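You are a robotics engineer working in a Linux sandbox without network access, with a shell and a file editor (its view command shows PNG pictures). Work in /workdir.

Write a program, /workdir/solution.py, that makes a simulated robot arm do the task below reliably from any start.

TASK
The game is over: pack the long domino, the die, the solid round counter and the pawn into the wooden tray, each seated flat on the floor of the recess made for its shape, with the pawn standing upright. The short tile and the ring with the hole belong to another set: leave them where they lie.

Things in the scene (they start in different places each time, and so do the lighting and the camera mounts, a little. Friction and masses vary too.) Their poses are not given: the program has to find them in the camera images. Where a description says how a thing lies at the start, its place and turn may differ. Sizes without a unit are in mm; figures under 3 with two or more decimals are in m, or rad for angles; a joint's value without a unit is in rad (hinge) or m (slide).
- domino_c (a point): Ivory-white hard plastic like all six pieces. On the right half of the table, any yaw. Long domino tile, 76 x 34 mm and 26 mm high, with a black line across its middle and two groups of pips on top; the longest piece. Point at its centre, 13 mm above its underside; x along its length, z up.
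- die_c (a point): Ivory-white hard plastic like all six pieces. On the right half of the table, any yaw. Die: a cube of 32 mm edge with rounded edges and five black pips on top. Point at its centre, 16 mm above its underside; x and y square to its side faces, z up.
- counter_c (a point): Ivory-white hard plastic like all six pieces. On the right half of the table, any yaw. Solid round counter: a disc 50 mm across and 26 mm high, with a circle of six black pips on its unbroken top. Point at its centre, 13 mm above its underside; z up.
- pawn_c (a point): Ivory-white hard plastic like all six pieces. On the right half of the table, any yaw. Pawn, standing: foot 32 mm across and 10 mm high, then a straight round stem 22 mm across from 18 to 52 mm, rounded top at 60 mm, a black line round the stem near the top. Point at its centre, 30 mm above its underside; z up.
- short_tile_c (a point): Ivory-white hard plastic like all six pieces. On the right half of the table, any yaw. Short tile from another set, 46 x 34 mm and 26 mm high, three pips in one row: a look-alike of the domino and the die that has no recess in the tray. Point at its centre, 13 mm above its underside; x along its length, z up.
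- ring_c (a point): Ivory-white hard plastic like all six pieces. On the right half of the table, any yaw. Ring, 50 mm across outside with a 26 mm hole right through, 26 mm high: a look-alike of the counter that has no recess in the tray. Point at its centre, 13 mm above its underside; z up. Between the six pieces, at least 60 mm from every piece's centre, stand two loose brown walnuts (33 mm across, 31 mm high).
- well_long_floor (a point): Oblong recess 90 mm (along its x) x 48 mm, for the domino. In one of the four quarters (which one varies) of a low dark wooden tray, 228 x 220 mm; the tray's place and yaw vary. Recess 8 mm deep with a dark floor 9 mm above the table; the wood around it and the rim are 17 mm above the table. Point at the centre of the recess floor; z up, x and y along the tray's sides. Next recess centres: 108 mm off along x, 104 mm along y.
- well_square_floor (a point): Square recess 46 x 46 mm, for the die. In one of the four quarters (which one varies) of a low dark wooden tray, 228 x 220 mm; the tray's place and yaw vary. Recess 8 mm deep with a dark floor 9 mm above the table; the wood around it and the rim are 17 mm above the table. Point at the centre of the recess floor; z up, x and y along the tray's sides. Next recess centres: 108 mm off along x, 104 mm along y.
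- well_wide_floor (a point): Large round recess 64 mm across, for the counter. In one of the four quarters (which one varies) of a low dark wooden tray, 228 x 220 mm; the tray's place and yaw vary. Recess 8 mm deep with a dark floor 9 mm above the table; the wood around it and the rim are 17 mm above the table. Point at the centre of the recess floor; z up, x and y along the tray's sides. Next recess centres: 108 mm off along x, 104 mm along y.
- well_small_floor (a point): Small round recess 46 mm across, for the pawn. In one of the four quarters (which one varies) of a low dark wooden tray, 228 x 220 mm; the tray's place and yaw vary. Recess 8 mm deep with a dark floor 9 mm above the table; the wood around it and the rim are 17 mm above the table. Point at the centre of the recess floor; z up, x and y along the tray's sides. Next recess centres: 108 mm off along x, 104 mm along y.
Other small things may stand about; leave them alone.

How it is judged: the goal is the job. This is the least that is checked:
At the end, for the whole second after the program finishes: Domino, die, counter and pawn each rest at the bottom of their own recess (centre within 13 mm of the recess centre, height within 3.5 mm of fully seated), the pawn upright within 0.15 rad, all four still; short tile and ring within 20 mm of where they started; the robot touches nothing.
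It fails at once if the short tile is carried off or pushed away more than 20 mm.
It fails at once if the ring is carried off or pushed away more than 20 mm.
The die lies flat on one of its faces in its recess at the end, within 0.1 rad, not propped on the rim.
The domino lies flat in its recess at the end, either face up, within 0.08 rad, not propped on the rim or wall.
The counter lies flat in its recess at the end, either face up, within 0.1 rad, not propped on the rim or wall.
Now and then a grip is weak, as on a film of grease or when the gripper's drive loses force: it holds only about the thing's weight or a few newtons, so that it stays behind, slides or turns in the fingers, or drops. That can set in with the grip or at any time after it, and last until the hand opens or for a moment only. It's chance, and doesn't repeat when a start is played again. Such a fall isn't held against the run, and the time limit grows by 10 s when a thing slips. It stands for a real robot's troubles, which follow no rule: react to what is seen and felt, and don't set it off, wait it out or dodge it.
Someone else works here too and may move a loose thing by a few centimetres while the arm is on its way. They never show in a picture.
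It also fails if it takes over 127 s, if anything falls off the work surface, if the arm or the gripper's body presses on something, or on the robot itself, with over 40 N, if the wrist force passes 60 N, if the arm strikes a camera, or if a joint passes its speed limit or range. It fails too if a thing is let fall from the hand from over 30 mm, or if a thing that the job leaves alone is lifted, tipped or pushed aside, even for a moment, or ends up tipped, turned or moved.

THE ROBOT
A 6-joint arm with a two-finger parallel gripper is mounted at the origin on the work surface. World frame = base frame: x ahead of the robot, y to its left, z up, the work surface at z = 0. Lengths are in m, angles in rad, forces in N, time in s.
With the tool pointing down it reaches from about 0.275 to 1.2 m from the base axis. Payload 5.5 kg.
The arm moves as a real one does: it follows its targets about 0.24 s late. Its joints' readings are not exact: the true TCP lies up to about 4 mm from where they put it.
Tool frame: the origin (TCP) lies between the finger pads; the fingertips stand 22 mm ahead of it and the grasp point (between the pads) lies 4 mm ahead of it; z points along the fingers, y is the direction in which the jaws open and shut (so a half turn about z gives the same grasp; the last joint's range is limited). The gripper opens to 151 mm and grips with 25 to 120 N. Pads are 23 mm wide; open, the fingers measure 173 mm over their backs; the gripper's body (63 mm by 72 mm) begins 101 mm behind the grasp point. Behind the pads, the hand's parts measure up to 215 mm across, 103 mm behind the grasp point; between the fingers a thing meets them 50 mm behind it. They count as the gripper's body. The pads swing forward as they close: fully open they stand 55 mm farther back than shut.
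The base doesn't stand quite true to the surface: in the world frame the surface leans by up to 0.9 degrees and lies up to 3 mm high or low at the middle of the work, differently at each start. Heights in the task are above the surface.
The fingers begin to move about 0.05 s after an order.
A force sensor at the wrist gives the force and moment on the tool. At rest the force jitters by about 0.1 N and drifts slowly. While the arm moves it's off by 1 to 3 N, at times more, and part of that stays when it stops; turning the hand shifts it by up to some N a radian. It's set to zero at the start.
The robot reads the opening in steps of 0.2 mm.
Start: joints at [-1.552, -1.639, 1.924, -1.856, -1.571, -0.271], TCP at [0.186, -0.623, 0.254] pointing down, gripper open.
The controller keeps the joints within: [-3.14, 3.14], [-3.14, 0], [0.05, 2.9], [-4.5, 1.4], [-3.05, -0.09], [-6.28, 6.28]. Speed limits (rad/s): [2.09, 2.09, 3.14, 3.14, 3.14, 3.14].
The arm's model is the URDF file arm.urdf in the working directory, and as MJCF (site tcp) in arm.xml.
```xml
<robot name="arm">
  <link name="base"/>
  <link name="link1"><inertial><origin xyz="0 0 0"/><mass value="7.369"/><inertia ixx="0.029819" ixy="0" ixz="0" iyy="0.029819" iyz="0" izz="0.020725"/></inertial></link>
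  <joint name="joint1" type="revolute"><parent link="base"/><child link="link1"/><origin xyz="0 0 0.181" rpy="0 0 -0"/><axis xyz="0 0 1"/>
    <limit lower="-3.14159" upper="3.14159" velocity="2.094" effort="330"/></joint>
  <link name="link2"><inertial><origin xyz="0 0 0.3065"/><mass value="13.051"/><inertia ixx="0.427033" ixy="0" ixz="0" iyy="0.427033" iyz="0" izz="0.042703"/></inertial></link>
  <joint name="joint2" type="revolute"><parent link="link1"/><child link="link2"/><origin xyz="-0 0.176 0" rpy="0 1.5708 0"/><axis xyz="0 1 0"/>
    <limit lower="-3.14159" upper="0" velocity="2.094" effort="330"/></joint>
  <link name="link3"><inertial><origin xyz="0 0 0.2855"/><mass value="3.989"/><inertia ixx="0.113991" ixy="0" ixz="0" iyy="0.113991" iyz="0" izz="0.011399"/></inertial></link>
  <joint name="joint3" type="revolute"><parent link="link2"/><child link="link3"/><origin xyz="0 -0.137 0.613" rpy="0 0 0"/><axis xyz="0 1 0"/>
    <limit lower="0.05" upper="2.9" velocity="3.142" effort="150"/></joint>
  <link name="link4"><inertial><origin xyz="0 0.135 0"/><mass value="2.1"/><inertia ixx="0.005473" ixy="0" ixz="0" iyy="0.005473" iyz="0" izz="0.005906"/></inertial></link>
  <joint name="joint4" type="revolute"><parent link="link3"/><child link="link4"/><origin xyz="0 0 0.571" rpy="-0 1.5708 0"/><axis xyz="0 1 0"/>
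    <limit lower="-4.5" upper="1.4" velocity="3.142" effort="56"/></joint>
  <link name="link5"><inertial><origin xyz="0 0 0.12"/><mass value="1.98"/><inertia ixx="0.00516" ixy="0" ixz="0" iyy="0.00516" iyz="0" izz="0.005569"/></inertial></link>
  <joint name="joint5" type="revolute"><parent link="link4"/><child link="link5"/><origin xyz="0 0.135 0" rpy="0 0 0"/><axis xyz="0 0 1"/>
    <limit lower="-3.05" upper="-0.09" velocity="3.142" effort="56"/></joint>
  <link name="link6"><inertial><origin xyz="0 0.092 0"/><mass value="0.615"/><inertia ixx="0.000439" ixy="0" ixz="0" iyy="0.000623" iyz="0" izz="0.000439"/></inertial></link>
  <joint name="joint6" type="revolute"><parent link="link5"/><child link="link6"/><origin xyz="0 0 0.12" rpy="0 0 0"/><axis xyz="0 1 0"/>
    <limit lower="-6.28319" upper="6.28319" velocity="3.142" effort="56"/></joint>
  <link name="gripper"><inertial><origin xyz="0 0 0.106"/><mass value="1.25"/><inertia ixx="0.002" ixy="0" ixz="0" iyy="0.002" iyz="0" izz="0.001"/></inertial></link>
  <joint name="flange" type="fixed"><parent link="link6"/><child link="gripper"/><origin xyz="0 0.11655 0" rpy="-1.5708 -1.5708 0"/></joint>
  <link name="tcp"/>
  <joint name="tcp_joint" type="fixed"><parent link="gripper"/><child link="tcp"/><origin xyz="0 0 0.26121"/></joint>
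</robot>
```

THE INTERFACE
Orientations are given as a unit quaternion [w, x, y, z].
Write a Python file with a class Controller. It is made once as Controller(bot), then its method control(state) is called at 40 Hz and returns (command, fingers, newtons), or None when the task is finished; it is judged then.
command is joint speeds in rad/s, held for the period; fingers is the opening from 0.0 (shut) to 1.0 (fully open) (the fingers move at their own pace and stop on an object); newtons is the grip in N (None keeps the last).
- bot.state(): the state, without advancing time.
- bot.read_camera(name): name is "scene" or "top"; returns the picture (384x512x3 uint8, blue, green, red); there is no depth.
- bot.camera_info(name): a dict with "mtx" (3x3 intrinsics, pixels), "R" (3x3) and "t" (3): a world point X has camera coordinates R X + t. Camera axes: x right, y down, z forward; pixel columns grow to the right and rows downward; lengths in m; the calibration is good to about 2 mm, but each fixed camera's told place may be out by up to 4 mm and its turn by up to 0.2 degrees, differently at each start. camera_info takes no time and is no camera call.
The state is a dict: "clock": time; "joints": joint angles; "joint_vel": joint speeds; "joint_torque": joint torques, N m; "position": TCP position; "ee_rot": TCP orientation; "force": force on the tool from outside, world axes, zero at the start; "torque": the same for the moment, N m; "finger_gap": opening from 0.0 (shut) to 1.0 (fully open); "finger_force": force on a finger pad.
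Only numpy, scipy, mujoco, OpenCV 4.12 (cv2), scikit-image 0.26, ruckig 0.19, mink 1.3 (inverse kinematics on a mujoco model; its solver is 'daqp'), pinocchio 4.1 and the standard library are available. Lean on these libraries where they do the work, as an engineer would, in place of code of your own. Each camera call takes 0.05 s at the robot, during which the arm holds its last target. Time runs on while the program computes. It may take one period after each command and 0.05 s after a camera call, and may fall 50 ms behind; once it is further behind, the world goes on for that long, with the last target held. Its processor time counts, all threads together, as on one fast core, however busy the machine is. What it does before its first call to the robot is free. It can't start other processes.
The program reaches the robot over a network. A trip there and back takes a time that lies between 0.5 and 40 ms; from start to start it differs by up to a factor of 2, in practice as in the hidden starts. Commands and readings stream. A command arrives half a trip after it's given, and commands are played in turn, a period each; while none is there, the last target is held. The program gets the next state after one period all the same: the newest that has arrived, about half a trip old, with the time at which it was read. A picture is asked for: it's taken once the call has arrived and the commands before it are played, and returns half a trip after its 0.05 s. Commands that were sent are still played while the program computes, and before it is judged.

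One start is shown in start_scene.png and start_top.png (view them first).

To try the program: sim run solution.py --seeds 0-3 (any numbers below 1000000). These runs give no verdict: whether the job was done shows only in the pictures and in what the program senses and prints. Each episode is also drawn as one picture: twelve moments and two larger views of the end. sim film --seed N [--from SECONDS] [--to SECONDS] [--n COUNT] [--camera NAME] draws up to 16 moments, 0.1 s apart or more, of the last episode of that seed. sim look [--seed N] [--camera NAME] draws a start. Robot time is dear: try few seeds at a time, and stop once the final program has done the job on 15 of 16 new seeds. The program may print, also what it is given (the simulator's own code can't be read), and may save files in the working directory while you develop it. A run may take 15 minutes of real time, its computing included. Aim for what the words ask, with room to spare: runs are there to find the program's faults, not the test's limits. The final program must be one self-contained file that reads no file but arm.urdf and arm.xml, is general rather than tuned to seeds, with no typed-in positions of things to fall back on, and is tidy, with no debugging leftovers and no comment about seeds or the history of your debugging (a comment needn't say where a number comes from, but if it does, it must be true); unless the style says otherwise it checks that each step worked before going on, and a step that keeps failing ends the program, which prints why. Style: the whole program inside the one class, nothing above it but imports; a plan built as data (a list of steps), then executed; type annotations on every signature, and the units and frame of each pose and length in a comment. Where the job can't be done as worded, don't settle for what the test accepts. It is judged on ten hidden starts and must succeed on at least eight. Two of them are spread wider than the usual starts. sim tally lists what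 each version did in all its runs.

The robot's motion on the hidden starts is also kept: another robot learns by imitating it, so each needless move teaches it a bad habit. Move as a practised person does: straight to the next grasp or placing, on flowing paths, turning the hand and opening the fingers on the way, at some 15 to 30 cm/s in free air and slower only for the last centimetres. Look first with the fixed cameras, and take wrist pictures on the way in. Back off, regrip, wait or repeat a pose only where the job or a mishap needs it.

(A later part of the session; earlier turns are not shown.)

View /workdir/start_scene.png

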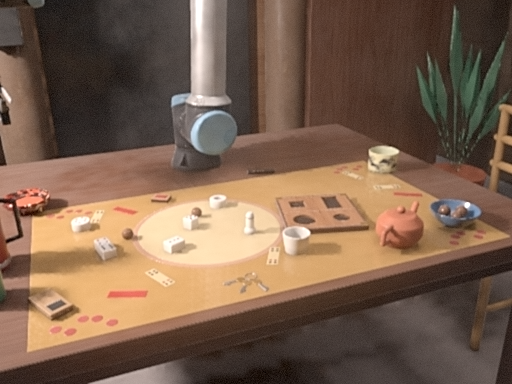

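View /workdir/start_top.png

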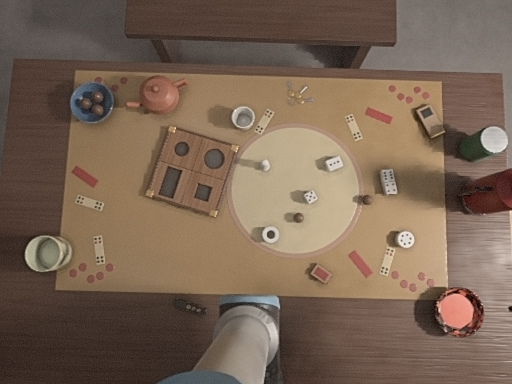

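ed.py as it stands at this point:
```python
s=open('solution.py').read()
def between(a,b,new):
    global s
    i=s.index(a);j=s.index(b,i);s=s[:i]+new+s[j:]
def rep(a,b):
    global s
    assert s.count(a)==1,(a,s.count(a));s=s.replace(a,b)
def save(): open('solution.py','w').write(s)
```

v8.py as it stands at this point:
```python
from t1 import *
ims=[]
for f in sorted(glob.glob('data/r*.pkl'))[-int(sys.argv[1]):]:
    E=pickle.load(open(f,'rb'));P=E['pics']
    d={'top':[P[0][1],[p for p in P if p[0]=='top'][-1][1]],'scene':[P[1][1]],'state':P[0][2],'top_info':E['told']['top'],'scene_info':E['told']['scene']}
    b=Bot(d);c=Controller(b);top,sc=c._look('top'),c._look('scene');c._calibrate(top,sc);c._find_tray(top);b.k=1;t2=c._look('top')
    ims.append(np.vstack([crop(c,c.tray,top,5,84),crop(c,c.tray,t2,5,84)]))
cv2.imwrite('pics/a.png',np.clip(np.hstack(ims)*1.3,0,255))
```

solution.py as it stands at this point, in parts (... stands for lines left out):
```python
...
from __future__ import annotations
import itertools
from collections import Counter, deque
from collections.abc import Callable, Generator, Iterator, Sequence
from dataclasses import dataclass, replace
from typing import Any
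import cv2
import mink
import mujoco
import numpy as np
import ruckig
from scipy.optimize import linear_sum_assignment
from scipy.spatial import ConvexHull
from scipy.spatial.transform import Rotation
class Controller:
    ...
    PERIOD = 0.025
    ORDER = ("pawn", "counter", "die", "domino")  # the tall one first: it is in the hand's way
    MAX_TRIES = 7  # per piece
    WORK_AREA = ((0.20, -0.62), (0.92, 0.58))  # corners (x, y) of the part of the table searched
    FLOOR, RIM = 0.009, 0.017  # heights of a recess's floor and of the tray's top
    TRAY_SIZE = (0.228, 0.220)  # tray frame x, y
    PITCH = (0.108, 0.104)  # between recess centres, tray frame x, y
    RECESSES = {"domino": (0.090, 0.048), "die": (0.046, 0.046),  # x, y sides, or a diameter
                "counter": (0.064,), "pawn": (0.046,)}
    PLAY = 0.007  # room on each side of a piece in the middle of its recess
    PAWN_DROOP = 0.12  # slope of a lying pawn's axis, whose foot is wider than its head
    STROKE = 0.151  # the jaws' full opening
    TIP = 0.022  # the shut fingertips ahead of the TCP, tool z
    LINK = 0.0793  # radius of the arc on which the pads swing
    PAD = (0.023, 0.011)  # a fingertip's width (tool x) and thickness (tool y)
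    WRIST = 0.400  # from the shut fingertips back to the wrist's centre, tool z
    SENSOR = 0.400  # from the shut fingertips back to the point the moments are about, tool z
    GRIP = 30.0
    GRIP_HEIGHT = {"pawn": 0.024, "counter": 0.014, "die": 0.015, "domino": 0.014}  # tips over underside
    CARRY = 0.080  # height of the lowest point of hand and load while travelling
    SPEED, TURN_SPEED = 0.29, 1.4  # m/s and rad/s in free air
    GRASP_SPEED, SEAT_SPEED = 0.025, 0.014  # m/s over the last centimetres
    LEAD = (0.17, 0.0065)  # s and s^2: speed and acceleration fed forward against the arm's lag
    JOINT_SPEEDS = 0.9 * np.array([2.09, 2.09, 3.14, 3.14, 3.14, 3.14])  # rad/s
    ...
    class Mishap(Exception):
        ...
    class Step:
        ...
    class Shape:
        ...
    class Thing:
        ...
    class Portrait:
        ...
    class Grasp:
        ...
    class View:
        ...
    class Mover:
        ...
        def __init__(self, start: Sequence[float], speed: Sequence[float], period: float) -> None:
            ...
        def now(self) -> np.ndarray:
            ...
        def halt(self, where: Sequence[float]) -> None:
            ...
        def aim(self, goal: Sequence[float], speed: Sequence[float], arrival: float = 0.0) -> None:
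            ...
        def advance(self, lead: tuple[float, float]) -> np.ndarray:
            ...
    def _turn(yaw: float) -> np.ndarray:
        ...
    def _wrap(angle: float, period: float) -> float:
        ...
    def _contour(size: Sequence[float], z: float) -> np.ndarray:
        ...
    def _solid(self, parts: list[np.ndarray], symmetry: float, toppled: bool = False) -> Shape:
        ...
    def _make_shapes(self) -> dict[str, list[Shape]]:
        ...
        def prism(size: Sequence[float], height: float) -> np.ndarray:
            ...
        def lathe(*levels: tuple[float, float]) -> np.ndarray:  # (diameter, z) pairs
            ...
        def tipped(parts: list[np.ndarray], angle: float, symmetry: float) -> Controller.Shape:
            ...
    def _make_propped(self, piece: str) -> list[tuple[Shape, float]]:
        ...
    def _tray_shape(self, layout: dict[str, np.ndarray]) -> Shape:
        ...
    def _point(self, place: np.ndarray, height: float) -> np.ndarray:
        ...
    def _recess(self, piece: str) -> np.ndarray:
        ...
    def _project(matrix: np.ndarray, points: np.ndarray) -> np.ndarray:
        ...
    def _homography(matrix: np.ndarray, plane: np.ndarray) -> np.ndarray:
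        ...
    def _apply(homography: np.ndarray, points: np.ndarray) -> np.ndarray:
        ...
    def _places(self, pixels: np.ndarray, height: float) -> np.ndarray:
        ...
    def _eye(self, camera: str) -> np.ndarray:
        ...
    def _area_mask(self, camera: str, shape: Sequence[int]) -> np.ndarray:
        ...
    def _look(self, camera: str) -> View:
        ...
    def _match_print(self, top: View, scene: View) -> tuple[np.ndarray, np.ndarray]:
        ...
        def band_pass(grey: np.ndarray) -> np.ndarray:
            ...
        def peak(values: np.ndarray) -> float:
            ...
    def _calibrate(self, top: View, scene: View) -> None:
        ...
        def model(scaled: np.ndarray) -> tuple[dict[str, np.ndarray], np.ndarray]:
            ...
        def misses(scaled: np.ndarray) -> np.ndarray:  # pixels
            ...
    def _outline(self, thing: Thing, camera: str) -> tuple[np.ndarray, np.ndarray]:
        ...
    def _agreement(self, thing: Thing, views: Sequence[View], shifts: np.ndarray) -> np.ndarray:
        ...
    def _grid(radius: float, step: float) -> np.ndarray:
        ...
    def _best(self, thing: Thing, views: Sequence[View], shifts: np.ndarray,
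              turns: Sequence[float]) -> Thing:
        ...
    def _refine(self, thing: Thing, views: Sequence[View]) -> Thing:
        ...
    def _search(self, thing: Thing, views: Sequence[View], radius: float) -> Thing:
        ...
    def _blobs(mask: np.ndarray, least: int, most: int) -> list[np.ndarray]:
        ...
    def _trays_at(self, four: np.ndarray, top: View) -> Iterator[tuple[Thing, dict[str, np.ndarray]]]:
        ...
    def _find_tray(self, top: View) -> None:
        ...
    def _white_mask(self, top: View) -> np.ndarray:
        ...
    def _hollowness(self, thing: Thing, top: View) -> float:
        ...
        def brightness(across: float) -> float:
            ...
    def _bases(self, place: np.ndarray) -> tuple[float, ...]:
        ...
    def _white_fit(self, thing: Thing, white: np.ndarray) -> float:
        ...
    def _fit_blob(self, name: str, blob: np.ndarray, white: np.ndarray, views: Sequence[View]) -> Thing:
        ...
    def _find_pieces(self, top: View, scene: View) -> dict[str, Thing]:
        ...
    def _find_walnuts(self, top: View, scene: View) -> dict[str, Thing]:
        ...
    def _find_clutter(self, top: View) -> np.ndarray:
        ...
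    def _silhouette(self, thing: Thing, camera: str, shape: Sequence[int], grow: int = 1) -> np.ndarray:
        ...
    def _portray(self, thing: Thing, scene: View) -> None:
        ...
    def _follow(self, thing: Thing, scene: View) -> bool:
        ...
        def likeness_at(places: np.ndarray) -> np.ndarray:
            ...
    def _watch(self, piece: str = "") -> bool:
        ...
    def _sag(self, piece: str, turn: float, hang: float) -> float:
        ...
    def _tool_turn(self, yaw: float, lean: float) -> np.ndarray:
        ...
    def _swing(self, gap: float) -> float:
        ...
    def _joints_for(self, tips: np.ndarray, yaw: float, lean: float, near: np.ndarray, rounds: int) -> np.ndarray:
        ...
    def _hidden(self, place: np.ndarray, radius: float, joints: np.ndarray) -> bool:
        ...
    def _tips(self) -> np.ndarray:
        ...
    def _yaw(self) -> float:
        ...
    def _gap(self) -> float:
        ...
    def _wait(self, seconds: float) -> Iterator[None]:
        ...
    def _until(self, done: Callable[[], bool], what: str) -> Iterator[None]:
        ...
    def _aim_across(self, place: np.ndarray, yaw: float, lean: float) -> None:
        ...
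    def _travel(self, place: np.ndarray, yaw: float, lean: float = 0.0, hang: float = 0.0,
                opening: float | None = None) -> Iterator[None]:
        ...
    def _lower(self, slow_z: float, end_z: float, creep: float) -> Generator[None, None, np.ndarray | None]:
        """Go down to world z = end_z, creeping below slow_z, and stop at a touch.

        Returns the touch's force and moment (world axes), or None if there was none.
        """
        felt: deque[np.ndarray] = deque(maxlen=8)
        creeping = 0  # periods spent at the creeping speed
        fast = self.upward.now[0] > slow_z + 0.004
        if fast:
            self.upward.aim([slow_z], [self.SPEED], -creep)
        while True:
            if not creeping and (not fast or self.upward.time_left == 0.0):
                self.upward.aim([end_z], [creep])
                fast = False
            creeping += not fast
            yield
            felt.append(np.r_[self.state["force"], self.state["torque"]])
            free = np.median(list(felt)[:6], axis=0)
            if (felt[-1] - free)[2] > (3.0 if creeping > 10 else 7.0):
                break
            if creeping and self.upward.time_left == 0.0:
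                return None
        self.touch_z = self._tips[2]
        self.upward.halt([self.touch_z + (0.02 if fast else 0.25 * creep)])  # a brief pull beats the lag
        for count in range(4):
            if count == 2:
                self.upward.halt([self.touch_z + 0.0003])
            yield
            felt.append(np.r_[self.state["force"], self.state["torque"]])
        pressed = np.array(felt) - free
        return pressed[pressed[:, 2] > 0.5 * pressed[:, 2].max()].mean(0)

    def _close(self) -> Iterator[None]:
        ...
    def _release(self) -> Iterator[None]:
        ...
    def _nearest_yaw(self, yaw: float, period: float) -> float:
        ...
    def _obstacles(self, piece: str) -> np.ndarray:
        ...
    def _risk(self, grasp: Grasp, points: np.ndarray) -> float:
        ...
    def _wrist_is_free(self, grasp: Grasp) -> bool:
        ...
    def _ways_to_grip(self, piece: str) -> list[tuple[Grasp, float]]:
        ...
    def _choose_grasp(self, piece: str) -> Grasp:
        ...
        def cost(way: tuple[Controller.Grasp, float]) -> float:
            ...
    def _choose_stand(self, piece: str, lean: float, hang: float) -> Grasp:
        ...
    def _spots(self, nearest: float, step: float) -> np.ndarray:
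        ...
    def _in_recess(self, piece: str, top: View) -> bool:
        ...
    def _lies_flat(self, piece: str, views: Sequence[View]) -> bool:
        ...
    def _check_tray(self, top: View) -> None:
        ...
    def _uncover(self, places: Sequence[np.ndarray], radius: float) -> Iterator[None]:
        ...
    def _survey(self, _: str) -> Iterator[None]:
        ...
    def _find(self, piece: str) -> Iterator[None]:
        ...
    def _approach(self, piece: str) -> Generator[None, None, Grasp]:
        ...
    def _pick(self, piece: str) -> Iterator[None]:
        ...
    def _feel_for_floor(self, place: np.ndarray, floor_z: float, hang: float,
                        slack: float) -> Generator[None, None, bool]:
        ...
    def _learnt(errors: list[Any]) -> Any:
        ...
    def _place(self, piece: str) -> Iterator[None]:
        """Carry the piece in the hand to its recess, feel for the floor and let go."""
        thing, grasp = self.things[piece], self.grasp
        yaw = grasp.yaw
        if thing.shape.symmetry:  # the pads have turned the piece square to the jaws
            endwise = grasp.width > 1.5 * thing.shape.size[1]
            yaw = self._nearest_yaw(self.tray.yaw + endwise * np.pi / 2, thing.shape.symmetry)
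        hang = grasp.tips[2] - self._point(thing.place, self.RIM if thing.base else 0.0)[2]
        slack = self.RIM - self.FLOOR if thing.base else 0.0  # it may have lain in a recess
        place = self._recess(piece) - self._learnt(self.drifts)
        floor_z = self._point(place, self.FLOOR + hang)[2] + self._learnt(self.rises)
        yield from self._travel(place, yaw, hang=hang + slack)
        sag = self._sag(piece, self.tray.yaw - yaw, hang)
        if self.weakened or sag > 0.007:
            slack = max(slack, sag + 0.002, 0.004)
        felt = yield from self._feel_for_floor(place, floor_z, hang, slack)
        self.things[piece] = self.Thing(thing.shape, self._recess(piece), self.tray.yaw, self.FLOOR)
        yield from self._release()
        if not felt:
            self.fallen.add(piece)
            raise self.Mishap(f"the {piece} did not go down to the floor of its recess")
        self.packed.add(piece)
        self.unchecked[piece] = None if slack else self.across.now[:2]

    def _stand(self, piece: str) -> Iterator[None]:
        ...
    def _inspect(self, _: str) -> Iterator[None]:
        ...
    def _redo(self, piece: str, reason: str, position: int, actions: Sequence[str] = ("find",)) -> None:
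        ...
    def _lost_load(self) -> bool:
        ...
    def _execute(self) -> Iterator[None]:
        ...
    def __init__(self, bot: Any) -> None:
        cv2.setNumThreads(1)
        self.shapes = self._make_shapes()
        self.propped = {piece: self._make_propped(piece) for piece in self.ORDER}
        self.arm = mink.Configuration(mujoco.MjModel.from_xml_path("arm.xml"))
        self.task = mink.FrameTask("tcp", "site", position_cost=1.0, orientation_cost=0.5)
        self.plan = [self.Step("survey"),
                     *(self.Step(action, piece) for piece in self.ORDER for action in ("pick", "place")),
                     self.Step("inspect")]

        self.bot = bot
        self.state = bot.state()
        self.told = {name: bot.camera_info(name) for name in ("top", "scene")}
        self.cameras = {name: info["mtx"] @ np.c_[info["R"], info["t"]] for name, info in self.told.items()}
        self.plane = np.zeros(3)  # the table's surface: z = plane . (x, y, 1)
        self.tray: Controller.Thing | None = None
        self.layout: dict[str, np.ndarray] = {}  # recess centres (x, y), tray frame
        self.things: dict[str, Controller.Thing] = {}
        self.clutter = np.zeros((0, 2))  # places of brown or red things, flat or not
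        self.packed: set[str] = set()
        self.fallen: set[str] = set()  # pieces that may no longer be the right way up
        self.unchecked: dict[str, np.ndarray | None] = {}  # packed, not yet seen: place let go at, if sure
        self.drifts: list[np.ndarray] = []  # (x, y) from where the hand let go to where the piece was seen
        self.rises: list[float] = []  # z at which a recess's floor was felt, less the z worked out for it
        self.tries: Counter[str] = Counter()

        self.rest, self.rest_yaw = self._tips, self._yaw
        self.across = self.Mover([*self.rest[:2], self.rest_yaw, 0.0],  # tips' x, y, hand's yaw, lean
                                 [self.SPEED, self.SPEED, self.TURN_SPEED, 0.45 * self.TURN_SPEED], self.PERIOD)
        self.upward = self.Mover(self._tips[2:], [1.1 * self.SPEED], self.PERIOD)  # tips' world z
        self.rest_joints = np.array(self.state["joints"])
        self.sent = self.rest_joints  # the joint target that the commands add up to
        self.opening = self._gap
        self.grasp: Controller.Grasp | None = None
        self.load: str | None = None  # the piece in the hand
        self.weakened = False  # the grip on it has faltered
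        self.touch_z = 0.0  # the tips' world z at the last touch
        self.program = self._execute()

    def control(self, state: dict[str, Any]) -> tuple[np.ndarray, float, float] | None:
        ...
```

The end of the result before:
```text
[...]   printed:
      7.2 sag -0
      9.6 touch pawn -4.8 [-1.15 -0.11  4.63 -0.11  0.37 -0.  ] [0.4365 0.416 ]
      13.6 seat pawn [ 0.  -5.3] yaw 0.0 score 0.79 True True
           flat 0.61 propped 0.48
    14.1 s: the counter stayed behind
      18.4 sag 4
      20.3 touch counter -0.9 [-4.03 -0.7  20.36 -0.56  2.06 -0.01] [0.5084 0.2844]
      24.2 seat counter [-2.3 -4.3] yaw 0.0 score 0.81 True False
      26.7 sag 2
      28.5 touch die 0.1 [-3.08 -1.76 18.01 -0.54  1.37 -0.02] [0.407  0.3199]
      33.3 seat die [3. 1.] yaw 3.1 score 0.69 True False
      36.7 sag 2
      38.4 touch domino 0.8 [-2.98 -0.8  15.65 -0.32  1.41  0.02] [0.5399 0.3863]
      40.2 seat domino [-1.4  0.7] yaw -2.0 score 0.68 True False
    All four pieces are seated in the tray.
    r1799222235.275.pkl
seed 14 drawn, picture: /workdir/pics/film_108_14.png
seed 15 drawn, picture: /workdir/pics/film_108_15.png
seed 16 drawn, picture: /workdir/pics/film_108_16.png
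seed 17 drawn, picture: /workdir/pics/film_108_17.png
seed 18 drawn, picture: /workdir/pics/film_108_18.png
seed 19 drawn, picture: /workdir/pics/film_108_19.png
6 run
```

```bash
cd /workdir; python - <<'E'
from ed import *
rep('''            if creeping and self.upward.time_left == 0.0:
                return None
''','''            if creeping and self.upward.time_left == 0.0:
                self.touch_z = end_z
                return None
''')
rep("# the tips' world z at the last touch","# the tips' world z where the last way down ended")
rep("        self.unchecked[piece] = None if slack else self.across.now[:2]\n","        sure = not slack and self.touch_z < floor_z + 0.002\n        self.unchecked[piece] = self.across.now[:2] if sure else None\n")
save()
E
cat > v9.py <<'E'
import pickle,glob,numpy as np,cv2
L=pickle.load(open('data/r1799222192.846.pkl','rb'))['log']
t=np.array([l[0]['clock'] for l in L]);P=np.array([l[0]['position'] for l in L]);g=np.array([l[0]['finger_gap'] for l in L])
v=np.linalg.norm(np.diff(P,axis=0),axis=1)/np.diff(t)
im=np.full((900,1800,3),255,'u1')
def pl(x,y,c): cv2.polylines(im,[np.c_[x,y].astype('i4')],False,c,1,cv2.LINE_AA)
pl(t[1:]*50,400-v*1000,(0,0,0));pl(t*50,400-P[:,2]*1000,(255,0,0));pl(t*50,400-g*151,(0,0,255))
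pl(900-P[:,1]*1400,880-P[:,2]*1400,(0,0,0));cv2.imwrite('pics/a.png',im);print(v.max(),(v<.005).mean())
E
python v9.py; sed -n 695,790p solution.py; sed -n '/-- steps/,$p' solution.py
```

View /workdir/pics/a.png

```text
0.3053964295467404 0.0739622641509434
        way = np.abs(place - self.across.now[:2]) + 1e-6
        speed = self.SPEED * way.max() / np.linalg.norm(way)
        self.across.aim([*place, yaw, lean], [speed, speed, self.TURN_SPEED, 0.45 * self.TURN_SPEED])

    def _travel(self, place: np.ndarray, yaw: float, lean: float = 0.0, hang: float = 0.0,
                opening: float | None = None) -> Iterator[None]:
        """Rise and cross to a place in one sweep; returns when it is time to start down.

        hang is how far the load reaches below the tips; the jaws take the opening on the way.
        """
        cruise = self._point(place, self.CARRY + hang)[2]
        start = self.upward.now[0]
        far = np.linalg.norm(place - self.across.now[:2])
        sink = max(0.05, (start - cruise) / (0.3 + far / self.SPEED))
        self.upward.aim([cruise], [self.SPEED if start < cruise else min(sink, self.SPEED)])
        yield from self._until(lambda: self.upward.now[0] > cruise - 0.042, "rising")
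        self._aim_across(place, yaw, lean)
        if opening is not None:
            yield from self._until(lambda: self.upward.now[0] > cruise - 0.012, "rising")
            self.opening = opening
        yield from self._until(lambda: self.across.time_left < 0.3, "crossing the table")

    def _lower(self, slow_z: float, end_z: float, creep: float) -> Generator[None, None, np.ndarray | None]:
        """Go down to world z = end_z, creeping below slow_z, and stop at a touch.

        Returns the touch's force and moment (world axes), or None if there was none.
        """
        felt: deque[np.ndarray] = deque(maxlen=8)
        creeping = 0  # periods spent at the creeping speed
        fast = self.upward.now[0] > slow_z + 0.004
        if fast:
            self.upward.aim([slow_z], [self.SPEED], -creep)
        while True:
            if not creeping and (not fast or self.upward.time_left == 0.0):
                self.upward.aim([end_z], [creep])
                fast = False
            creeping += not fast
            yield
            felt.append(np.r_[self.state["force"], self.state["torque"]])
            free = np.median(list(felt)[:6], axis=0)
            if (felt[-1] - free)[2] > (3.0 if creeping > 10 else 7.0):
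                break
            if creeping and self.upward.time_left == 0.0:
                self.touch_z = end_z
                return None
        self.touch_z = self._tips[2]
        self.upward.halt([self.touch_z + (0.02 if fast else 0.25 * creep)])  # a brief pull beats the lag
        for count in range(4):
            if count == 2:
                self.upward.halt([self.touch_z + 0.0003])
            yield
            felt.append(np.r_[self.state["force"], self.state["torque"]])
        pressed = np.array(felt) - free
        return pressed[pressed[:, 2] > 0.5 * pressed[:, 2].max()].mean(0)

    def _close(self) -> Iterator[None]:
        """Shut the jaws until they grip or meet, giving way if the swinging tips press down.

        The arm stands still while the grip builds up, so that is the moment to look at the tray.
        """
        rest = self.state["force"][2]
        for _ in self._wait(2.0):
            self.opening = max(0.0, self.opening - 0.11 * self.PERIOD)
            yield
            if self.state["force"][2] - rest > 12.0:
                self.upward.halt(self.upward.now + 0.0007)
            if self.state["finger_force"] > 3.0 or self.opening == 0.0:
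                break
        self.opening = 0.0
        yield
        self._check_tray(self._look("top"))
        gaps = [np.inf, np.inf]
        while abs(gaps[-2] - self._gap) > 0.0005 and len(gaps) < 40:
            gaps.append(self._gap)
            yield

    def _release(self) -> Iterator[None]:
        """Open the jaws just enough to let go, and meanwhile glance at the loose things."""
        free = self._gap + 0.010
        self.load, self.opening = None, self._gap + 0.020
        yield
        self._watch()
        yield from self._until(lambda: self._gap > free, "opening the jaws")

    # ------------------------------------------------------------ decisions

    def _nearest_yaw(self, yaw: float, period: float) -> float:
        """The hand yaw, equal to one given up to whole periods, that is the shortest turn away."""
        now = self.across.now[2]
        yaw = now + self._wrap(yaw - now, period)
        wound = yaw - self.rest_yaw + np.arctan2(self.rest[1], self.rest[0])  # last joint's turn, arm ahead
        return yaw - np.sign(wound) * period if abs(wound) > 3.5 else yaw

    def _obstacles(self, piece: str) -> np.ndarray:
        """World points (n, 3) on the edges of the things around a piece, the tray among them."""
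        things = [thing for name, thing in self.things.items() if name != piece]
    # ---------------------------------------------------------------- steps

    def _uncover(self, places: Sequence[np.ndarray], radius: float) -> Iterator[None]:
        """Take the hand to the nearest spot from which the arm leaves round patches in sight."""
        here, yaw = self.across.now[:2], self.across.now[2]
        hang = 0.03
        self.upward.aim([self._point(here, self.CARRY + hang)[2]], [self.SPEED])
        spots = sorted([here, *self._spots(0.36, 0.06)], key=lambda spot: np.linalg.norm(spot - here))
        for count, spot in enumerate(spots, 1):
            turn = np.arctan2(spot[1], spot[0]) - np.arctan2(self.rest[1], self.rest[0])
            joints = self._joints_for(self._point(spot, self.CARRY + hang), self.rest_yaw + turn, 0.0,
                                      self.rest_joints + turn * np.eye(6)[0], 3)
            if not any(self._hidden(place, radius, joints) for place in places):
                break
            if count % 10 == 0:
                yield
        else:
            spot, hang = self.rest[:2], self.rest[2] - self.CARRY
        yield from self._travel(spot, yaw, hang=hang)
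        yield from self._wait(0.4)

    def _survey(self, _: str) -> Iterator[None]:
        """Find the table, the tray and everything on the table."""
        yield
        top, scene = self._look("top"), self._look("scene")
        self._calibrate(top, scene)
        self._find_tray(top)
        pieces = self._find_pieces(top, scene)
        if missing := [piece for piece in self.ORDER if piece not in pieces]:
            raise self.Mishap(f"could not find the {' or the '.join(missing)}")
        self.things = pieces
        self.things.update(self._find_walnuts(top, scene))
        self.clutter = self._find_clutter(top)
        for thing in self.things.values():
            self._portray(thing, scene)

    def _find(self, piece: str) -> Iterator[None]:
        """Move the arm clear of a piece, see how it lies, and plan for it accordingly."""
        for radius in (0.10 if piece in self.fallen else 0.06, np.inf):
            yield from self._uncover([self.things[piece].place], radius)
            top, scene = self._look("top"), self._look("scene")
            self._check_tray(top)
            found = self._find_pieces(top, scene)
            self.things.update(found)
            for thing in found.values():
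                self._portray(thing, scene)
            if piece not in found:
                continue
            if found[piece].shape.toppled:
                self.plan[:0] = [self.Step(action, piece) for action in ("pick", "stand", "find")]
            elif self._in_recess(piece, top) and self._lies_flat(piece, [top, scene]):
                self.packed.add(piece)
            else:
                self.plan[:0] = [self.Step(action, piece) for action in ("pick", "place")]
            return
        raise self.Mishap(f"could not find the {piece}")

    def _approach(self, piece: str) -> Generator[None, None, Grasp]:
        """Choose a grasp and bring the hand, opened for it, to the start of the way down."""
        grasp = self._choose_grasp(piece)
        yield from self._travel(grasp.tips[:2], grasp.yaw, grasp.lean, 0.012, grasp.opening)
        yield from self._until(lambda: self._gap > grasp.opening - 0.015, "opening the jaws")
        return grasp

    def _pick(self, piece: str) -> Iterator[None]:
        """Go to a piece, making sure on the way in that it is still there, and grip it."""
        thing = self.things[piece]
        grasp = yield from self._approach(piece)
        if self._watch(piece):
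            grasp = yield from self._approach(piece)
        if (yield from self._lower(grasp.tips[2] + 0.014, grasp.tips[2], self.GRASP_SPEED)) is not None:
            if self.touch_z > grasp.tips[2] + 0.004:
                raise self.Mishap(f"the fingers met something on the way down to the {piece}")
            self.upward.aim([self.touch_z + self._swing(grasp.opening) - self._swing(grasp.width) + 0.002], [0.05])
            yield from self._wait(0.3)
        yield from self._close()
        if thing.base:  # the hand has been among the packed pieces
            self.unchecked.update(dict.fromkeys(self.packed))
        if not -0.007 < self._gap - grasp.width < 0.004:
            self.fallen.add(piece)
            yield from self._release()
            raise self.Mishap(f"the jaws did not close on the {piece} as they should")
        self.grasp, self.load = replace(grasp, tips=self._tips, width=self._gap), piece
        self.weakened = False

    def _feel_for_floor(self, place: np.ndarray, floor_z: float, hang: float,
                        slack: float) -> Generator[None, None, bool]:
        """Lower the load into a recess, sidestepping off the rim if it lands there.

        It should reach the floor with the tips at world z = floor_z, or up to slack higher.
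        Returns whether it did.
        """
        rim_z = floor_z + slack + self.RIM - self.FLOOR
        slow_z, first = rim_z + 0.005, place
        for count in range(4):
            wrench = yield from self._lower(slow_z, floor_z - 0.007, self.SEAT_SPEED)
            if wrench is None or self.touch_z < floor_z + slack + 0.0035:
                if wrench is not None and not slack:
                    self.rises.append(self.touch_z - floor_z + self._learnt(self.rises))
                return True
            if count == 3 or self.touch_z > rim_z + 0.004:
                break
            # The moment, less the share of the sideways force, says where under the load the rim is.
            force, moment = wrench[:3], wrench[3:]
            spot = np.array([-moment[1], moment[0]]) - (self.SENSOR + hang) * force[:2]
            axes = self._turn(self.tray.yaw)[:2, :2]
            side = axes @ (spot @ axes / np.array(self.shapes[self.load][0].size[:2]) ** 2)
            place = first if count == 2 else place - self.PLAY * side / np.linalg.norm(side)
            slow_z = max(self.touch_z, rim_z) + 0.003
            self.upward.aim([slow_z], [self.SPEED])
            yield from self._wait(0.1)
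            self._aim_across(place, *self.across.now[2:])
            yield from self._until(lambda: self.across.time_left + self.upward.time_left < 0.05, "sidestepping")
        return False

    @staticmethod
    def _learnt(errors: list[Any]) -> Any:
        """A cautious estimate of the next error from those so far."""
        return sum(errors) / (len(errors) + 0.4)

    def _place(self, piece: str) -> Iterator[None]:
        """Carry the piece in the hand to its recess, feel for the floor and let go."""
        thing, grasp = self.things[piece], self.grasp
        yaw = grasp.yaw
        if thing.shape.symmetry:  # the pads have turned the piece square to the jaws
            endwise = grasp.width > 1.5 * thing.shape.size[1]
            yaw = self._nearest_yaw(self.tray.yaw + endwise * np.pi / 2, thing.shape.symmetry)
        hang = grasp.tips[2] - self._point(thing.place, self.RIM if thing.base else 0.0)[2]
        slack = self.RIM - self.FLOOR if thing.base else 0.0  # it may have lain in a recess
        place = self._recess(piece) - self._learnt(self.drifts)
        floor_z = self._point(place, self.FLOOR + hang)[2] + self._learnt(self.rises)
        yield from self._travel(place, yaw, hang=hang + slack)
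        sag = self._sag(piece, self.tray.yaw - yaw, hang)
        if self.weakened or sag > 0.007:
            slack = max(slack, sag + 0.002, 0.004)
        felt = yield from self._feel_for_floor(place, floor_z, hang, slack)
        self.things[piece] = self.Thing(thing.shape, self._recess(piece), self.tray.yaw, self.FLOOR)
        yield from self._release()
        if not felt:
            self.fallen.add(piece)
            raise self.Mishap(f"the {piece} did not go down to the floor of its recess")
        self.packed.add(piece)
        sure = not slack and self.touch_z < floor_z + 0.002
        self.unchecked[piece] = self.across.now[:2] if sure else None

    def _stand(self, piece: str) -> Iterator[None]:
        """Swing a toppled piece upright on free table or, if gripped from above, lay it there handily."""
        thing, grasp = self.things[piece], self.grasp
        if grasp.lean:
            lean = grasp.lean - np.sign(grasp.lean) * (np.pi / 2 + self.PAWN_DROOP * (piece == "pawn"))
            hang = thing.shape.size[0] / 2
        else:
            lean, hang = 0.0, grasp.tips[2] - self._point(thing.place, thing.base)[2]
        stand = self._choose_stand(piece, lean, hang)
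        self.tries[piece] += 1
        yield from self._travel(stand.tips[:2], stand.yaw, stand.lean, 0.04)
        yield from self._lower(stand.tips[2] + 0.018, stand.tips[2] - 0.015, self.SEAT_SPEED)
        self.things[piece] = self.Thing(thing.shape, stand.tips[:2])
        yield from self._release()

    def _inspect(self, _: str) -> Iterator[None]:
        """Draw the hand back from the tray and check the pieces not yet seen in their recesses."""
        yield from self._uncover([self._recess(piece) for piece in self.unchecked], 0.055)
        self._check_tray(self._look("top"))
        if self.unchecked:
            raise self.Mishap(f"could not see the {' or the '.join(self.unchecked)} in the tray")

    def _redo(self, piece: str, reason: str, position: int, actions: Sequence[str] = ("find",)) -> None:
        """Report a setback and put new steps for the piece into the plan at a position."""
        print(f"{self.state['clock']:.1f} s: {reason}")
        self.tries[piece] += 1
        if piece in self.packed:
            self.packed.remove(piece)
            self.fallen.add(piece)
        self.plan = [step for step in self.plan if step.piece not in (piece, "")]
        self.plan[position:position] = [self.Step(action, piece) for action in actions]
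        self.plan.append(self.Step("inspect"))

    def _lost_load(self) -> bool:
        """Watch the grip; if the piece has left the jaws, plan to fetch it and say so."""
        if self.load is None:
            return False
        self.weakened |= self.state["finger_force"] < 0.5 * self.GRIP
        if self._gap > self.grasp.width - 0.007:
            return False
        piece, self.load = self.load, None
        thing, here = self.things[piece], self._tips
        self.fallen.add(piece)
        if np.linalg.norm(here - self.grasp.tips) < 0.06 and not thing.base and not thing.shape.toppled:
            self._redo(piece, f"the {piece} stayed behind", 0, ("pick", "place"))
            return True
        self.things[piece] = self.Thing(thing.shape, here[:2])
        if np.linalg.norm(here[:2] - self.tray.place) < 0.25:  # it may have struck the packed pieces
            self.unchecked.update(dict.fromkeys(self.packed))
        self._redo(piece, f"the {piece} slipped out of the jaws", 0)
        return True

    def _execute(self) -> Iterator[None]:
        """Work through the plan, putting in steps to make good whatever goes wrong."""
        actions = {"survey": self._survey, "find": self._find, "pick": self._pick, "place": self._place,
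                   "stand": self._stand, "inspect": self._inspect}
        while self.plan:
            step = self.plan.pop(0)
            try:
                for _ in actions[step.action](step.piece):
                    yield
                    if self._lost_load():
                        break
            except self.Mishap as mishap:
                if step.piece:
                    self._redo(step.piece, str(mishap), 0)
                else:
                    print(f"{self.state['clock']:.1f} s: {mishap}")
                    self.tries[step.action] += 1
                    self.plan.insert(0, step)
            for name, count in self.tries.items():
                if count >= self.MAX_TRIES:
                    print(f"Giving up: {count} tries at the {name} have failed.")
                    return
        print("All four pieces are seated in the tray.")

    # ------------------------------------------------------------ interface

    def __init__(self, bot: Any) -> None:
        cv2.setNumThreads(1)
        self.shapes = self._make_shapes()
        self.propped = {piece: self._make_propped(piece) for piece in self.ORDER}
        self.arm = mink.Configuration(mujoco.MjModel.from_xml_path("arm.xml"))
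        self.task = mink.FrameTask("tcp", "site", position_cost=1.0, orientation_cost=0.5)
        self.plan = [self.Step("survey"),
                     *(self.Step(action, piece) for piece in self.ORDER for action in ("pick", "place")),
                     self.Step("inspect")]

        self.bot = bot
        self.state = bot.state()
        self.told = {name: bot.camera_info(name) for name in ("top", "scene")}
        self.cameras = {name: info["mtx"] @ np.c_[info["R"], info["t"]] for name, info in self.told.items()}
        self.plane = np.zeros(3)  # the table's surface: z = plane . (x, y, 1)
        self.tray: Controller.Thing | None = None
        self.layout: dict[str, np.ndarray] = {}  # recess centres (x, y), tray frame
        self.things: dict[str, Controller.Thing] = {}
        self.clutter = np.zeros((0, 2))  # places of brown or red things, flat or not
        self.packed: set[str] = set()
        self.fallen: set[str] = set()  # pieces that may no longer be the right way up
        self.unchecked: dict[str, np.ndarray | None] = {}  # packed, not yet seen: place let go at, if sure
        self.drifts: list[np.ndarray] = []  # (x, y) from where the hand let go to where the piece was seen
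        self.rises: list[float] = []  # z at which a recess's floor was felt, less the z worked out for it
        self.tries: Counter[str] = Counter()

        self.rest, self.rest_yaw = self._tips, self._yaw
        self.across = self.Mover([*self.rest[:2], self.rest_yaw, 0.0],  # tips' x, y, hand's yaw, lean
                                 [self.SPEED, self.SPEED, self.TURN_SPEED, 0.45 * self.TURN_SPEED], self.PERIOD)
        self.upward = self.Mover(self._tips[2:], [1.1 * self.SPEED], self.PERIOD)  # tips' world z
        self.rest_joints = np.array(self.state["joints"])
        self.sent = self.rest_joints  # the joint target that the commands add up to
        self.opening = self._gap
        self.grasp: Controller.Grasp | None = None
        self.load: str | None = None  # the piece in the hand
        self.weakened = False  # the grip on it has faltered
        self.touch_z = 0.0  # the tips' world z where the last way down ended
        self.program = self._execute()

    def control(self, state: dict[str, Any]) -> tuple[np.ndarray, float, float] | None:
        """One period: run the plan on, then follow the planned hand pose."""
        self.state = state
        try:
            next(self.program)
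        except StopIteration:
            return None
        x, y, yaw, lean = self.across.advance(self.LEAD)
        tips = np.r_[x, y, self.upward.advance(self.LEAD)]
        speeds = (self._joints_for(tips, yaw, lean, self.sent, 2) - self.sent) / self.PERIOD
        speeds /= max(1.0, np.abs(speeds / self.JOINT_SPEEDS).max())
        self.sent = self.sent + speeds * self.PERIOD
        return speeds, min(1.0, self.opening / self.STROKE), self.GRIP
```

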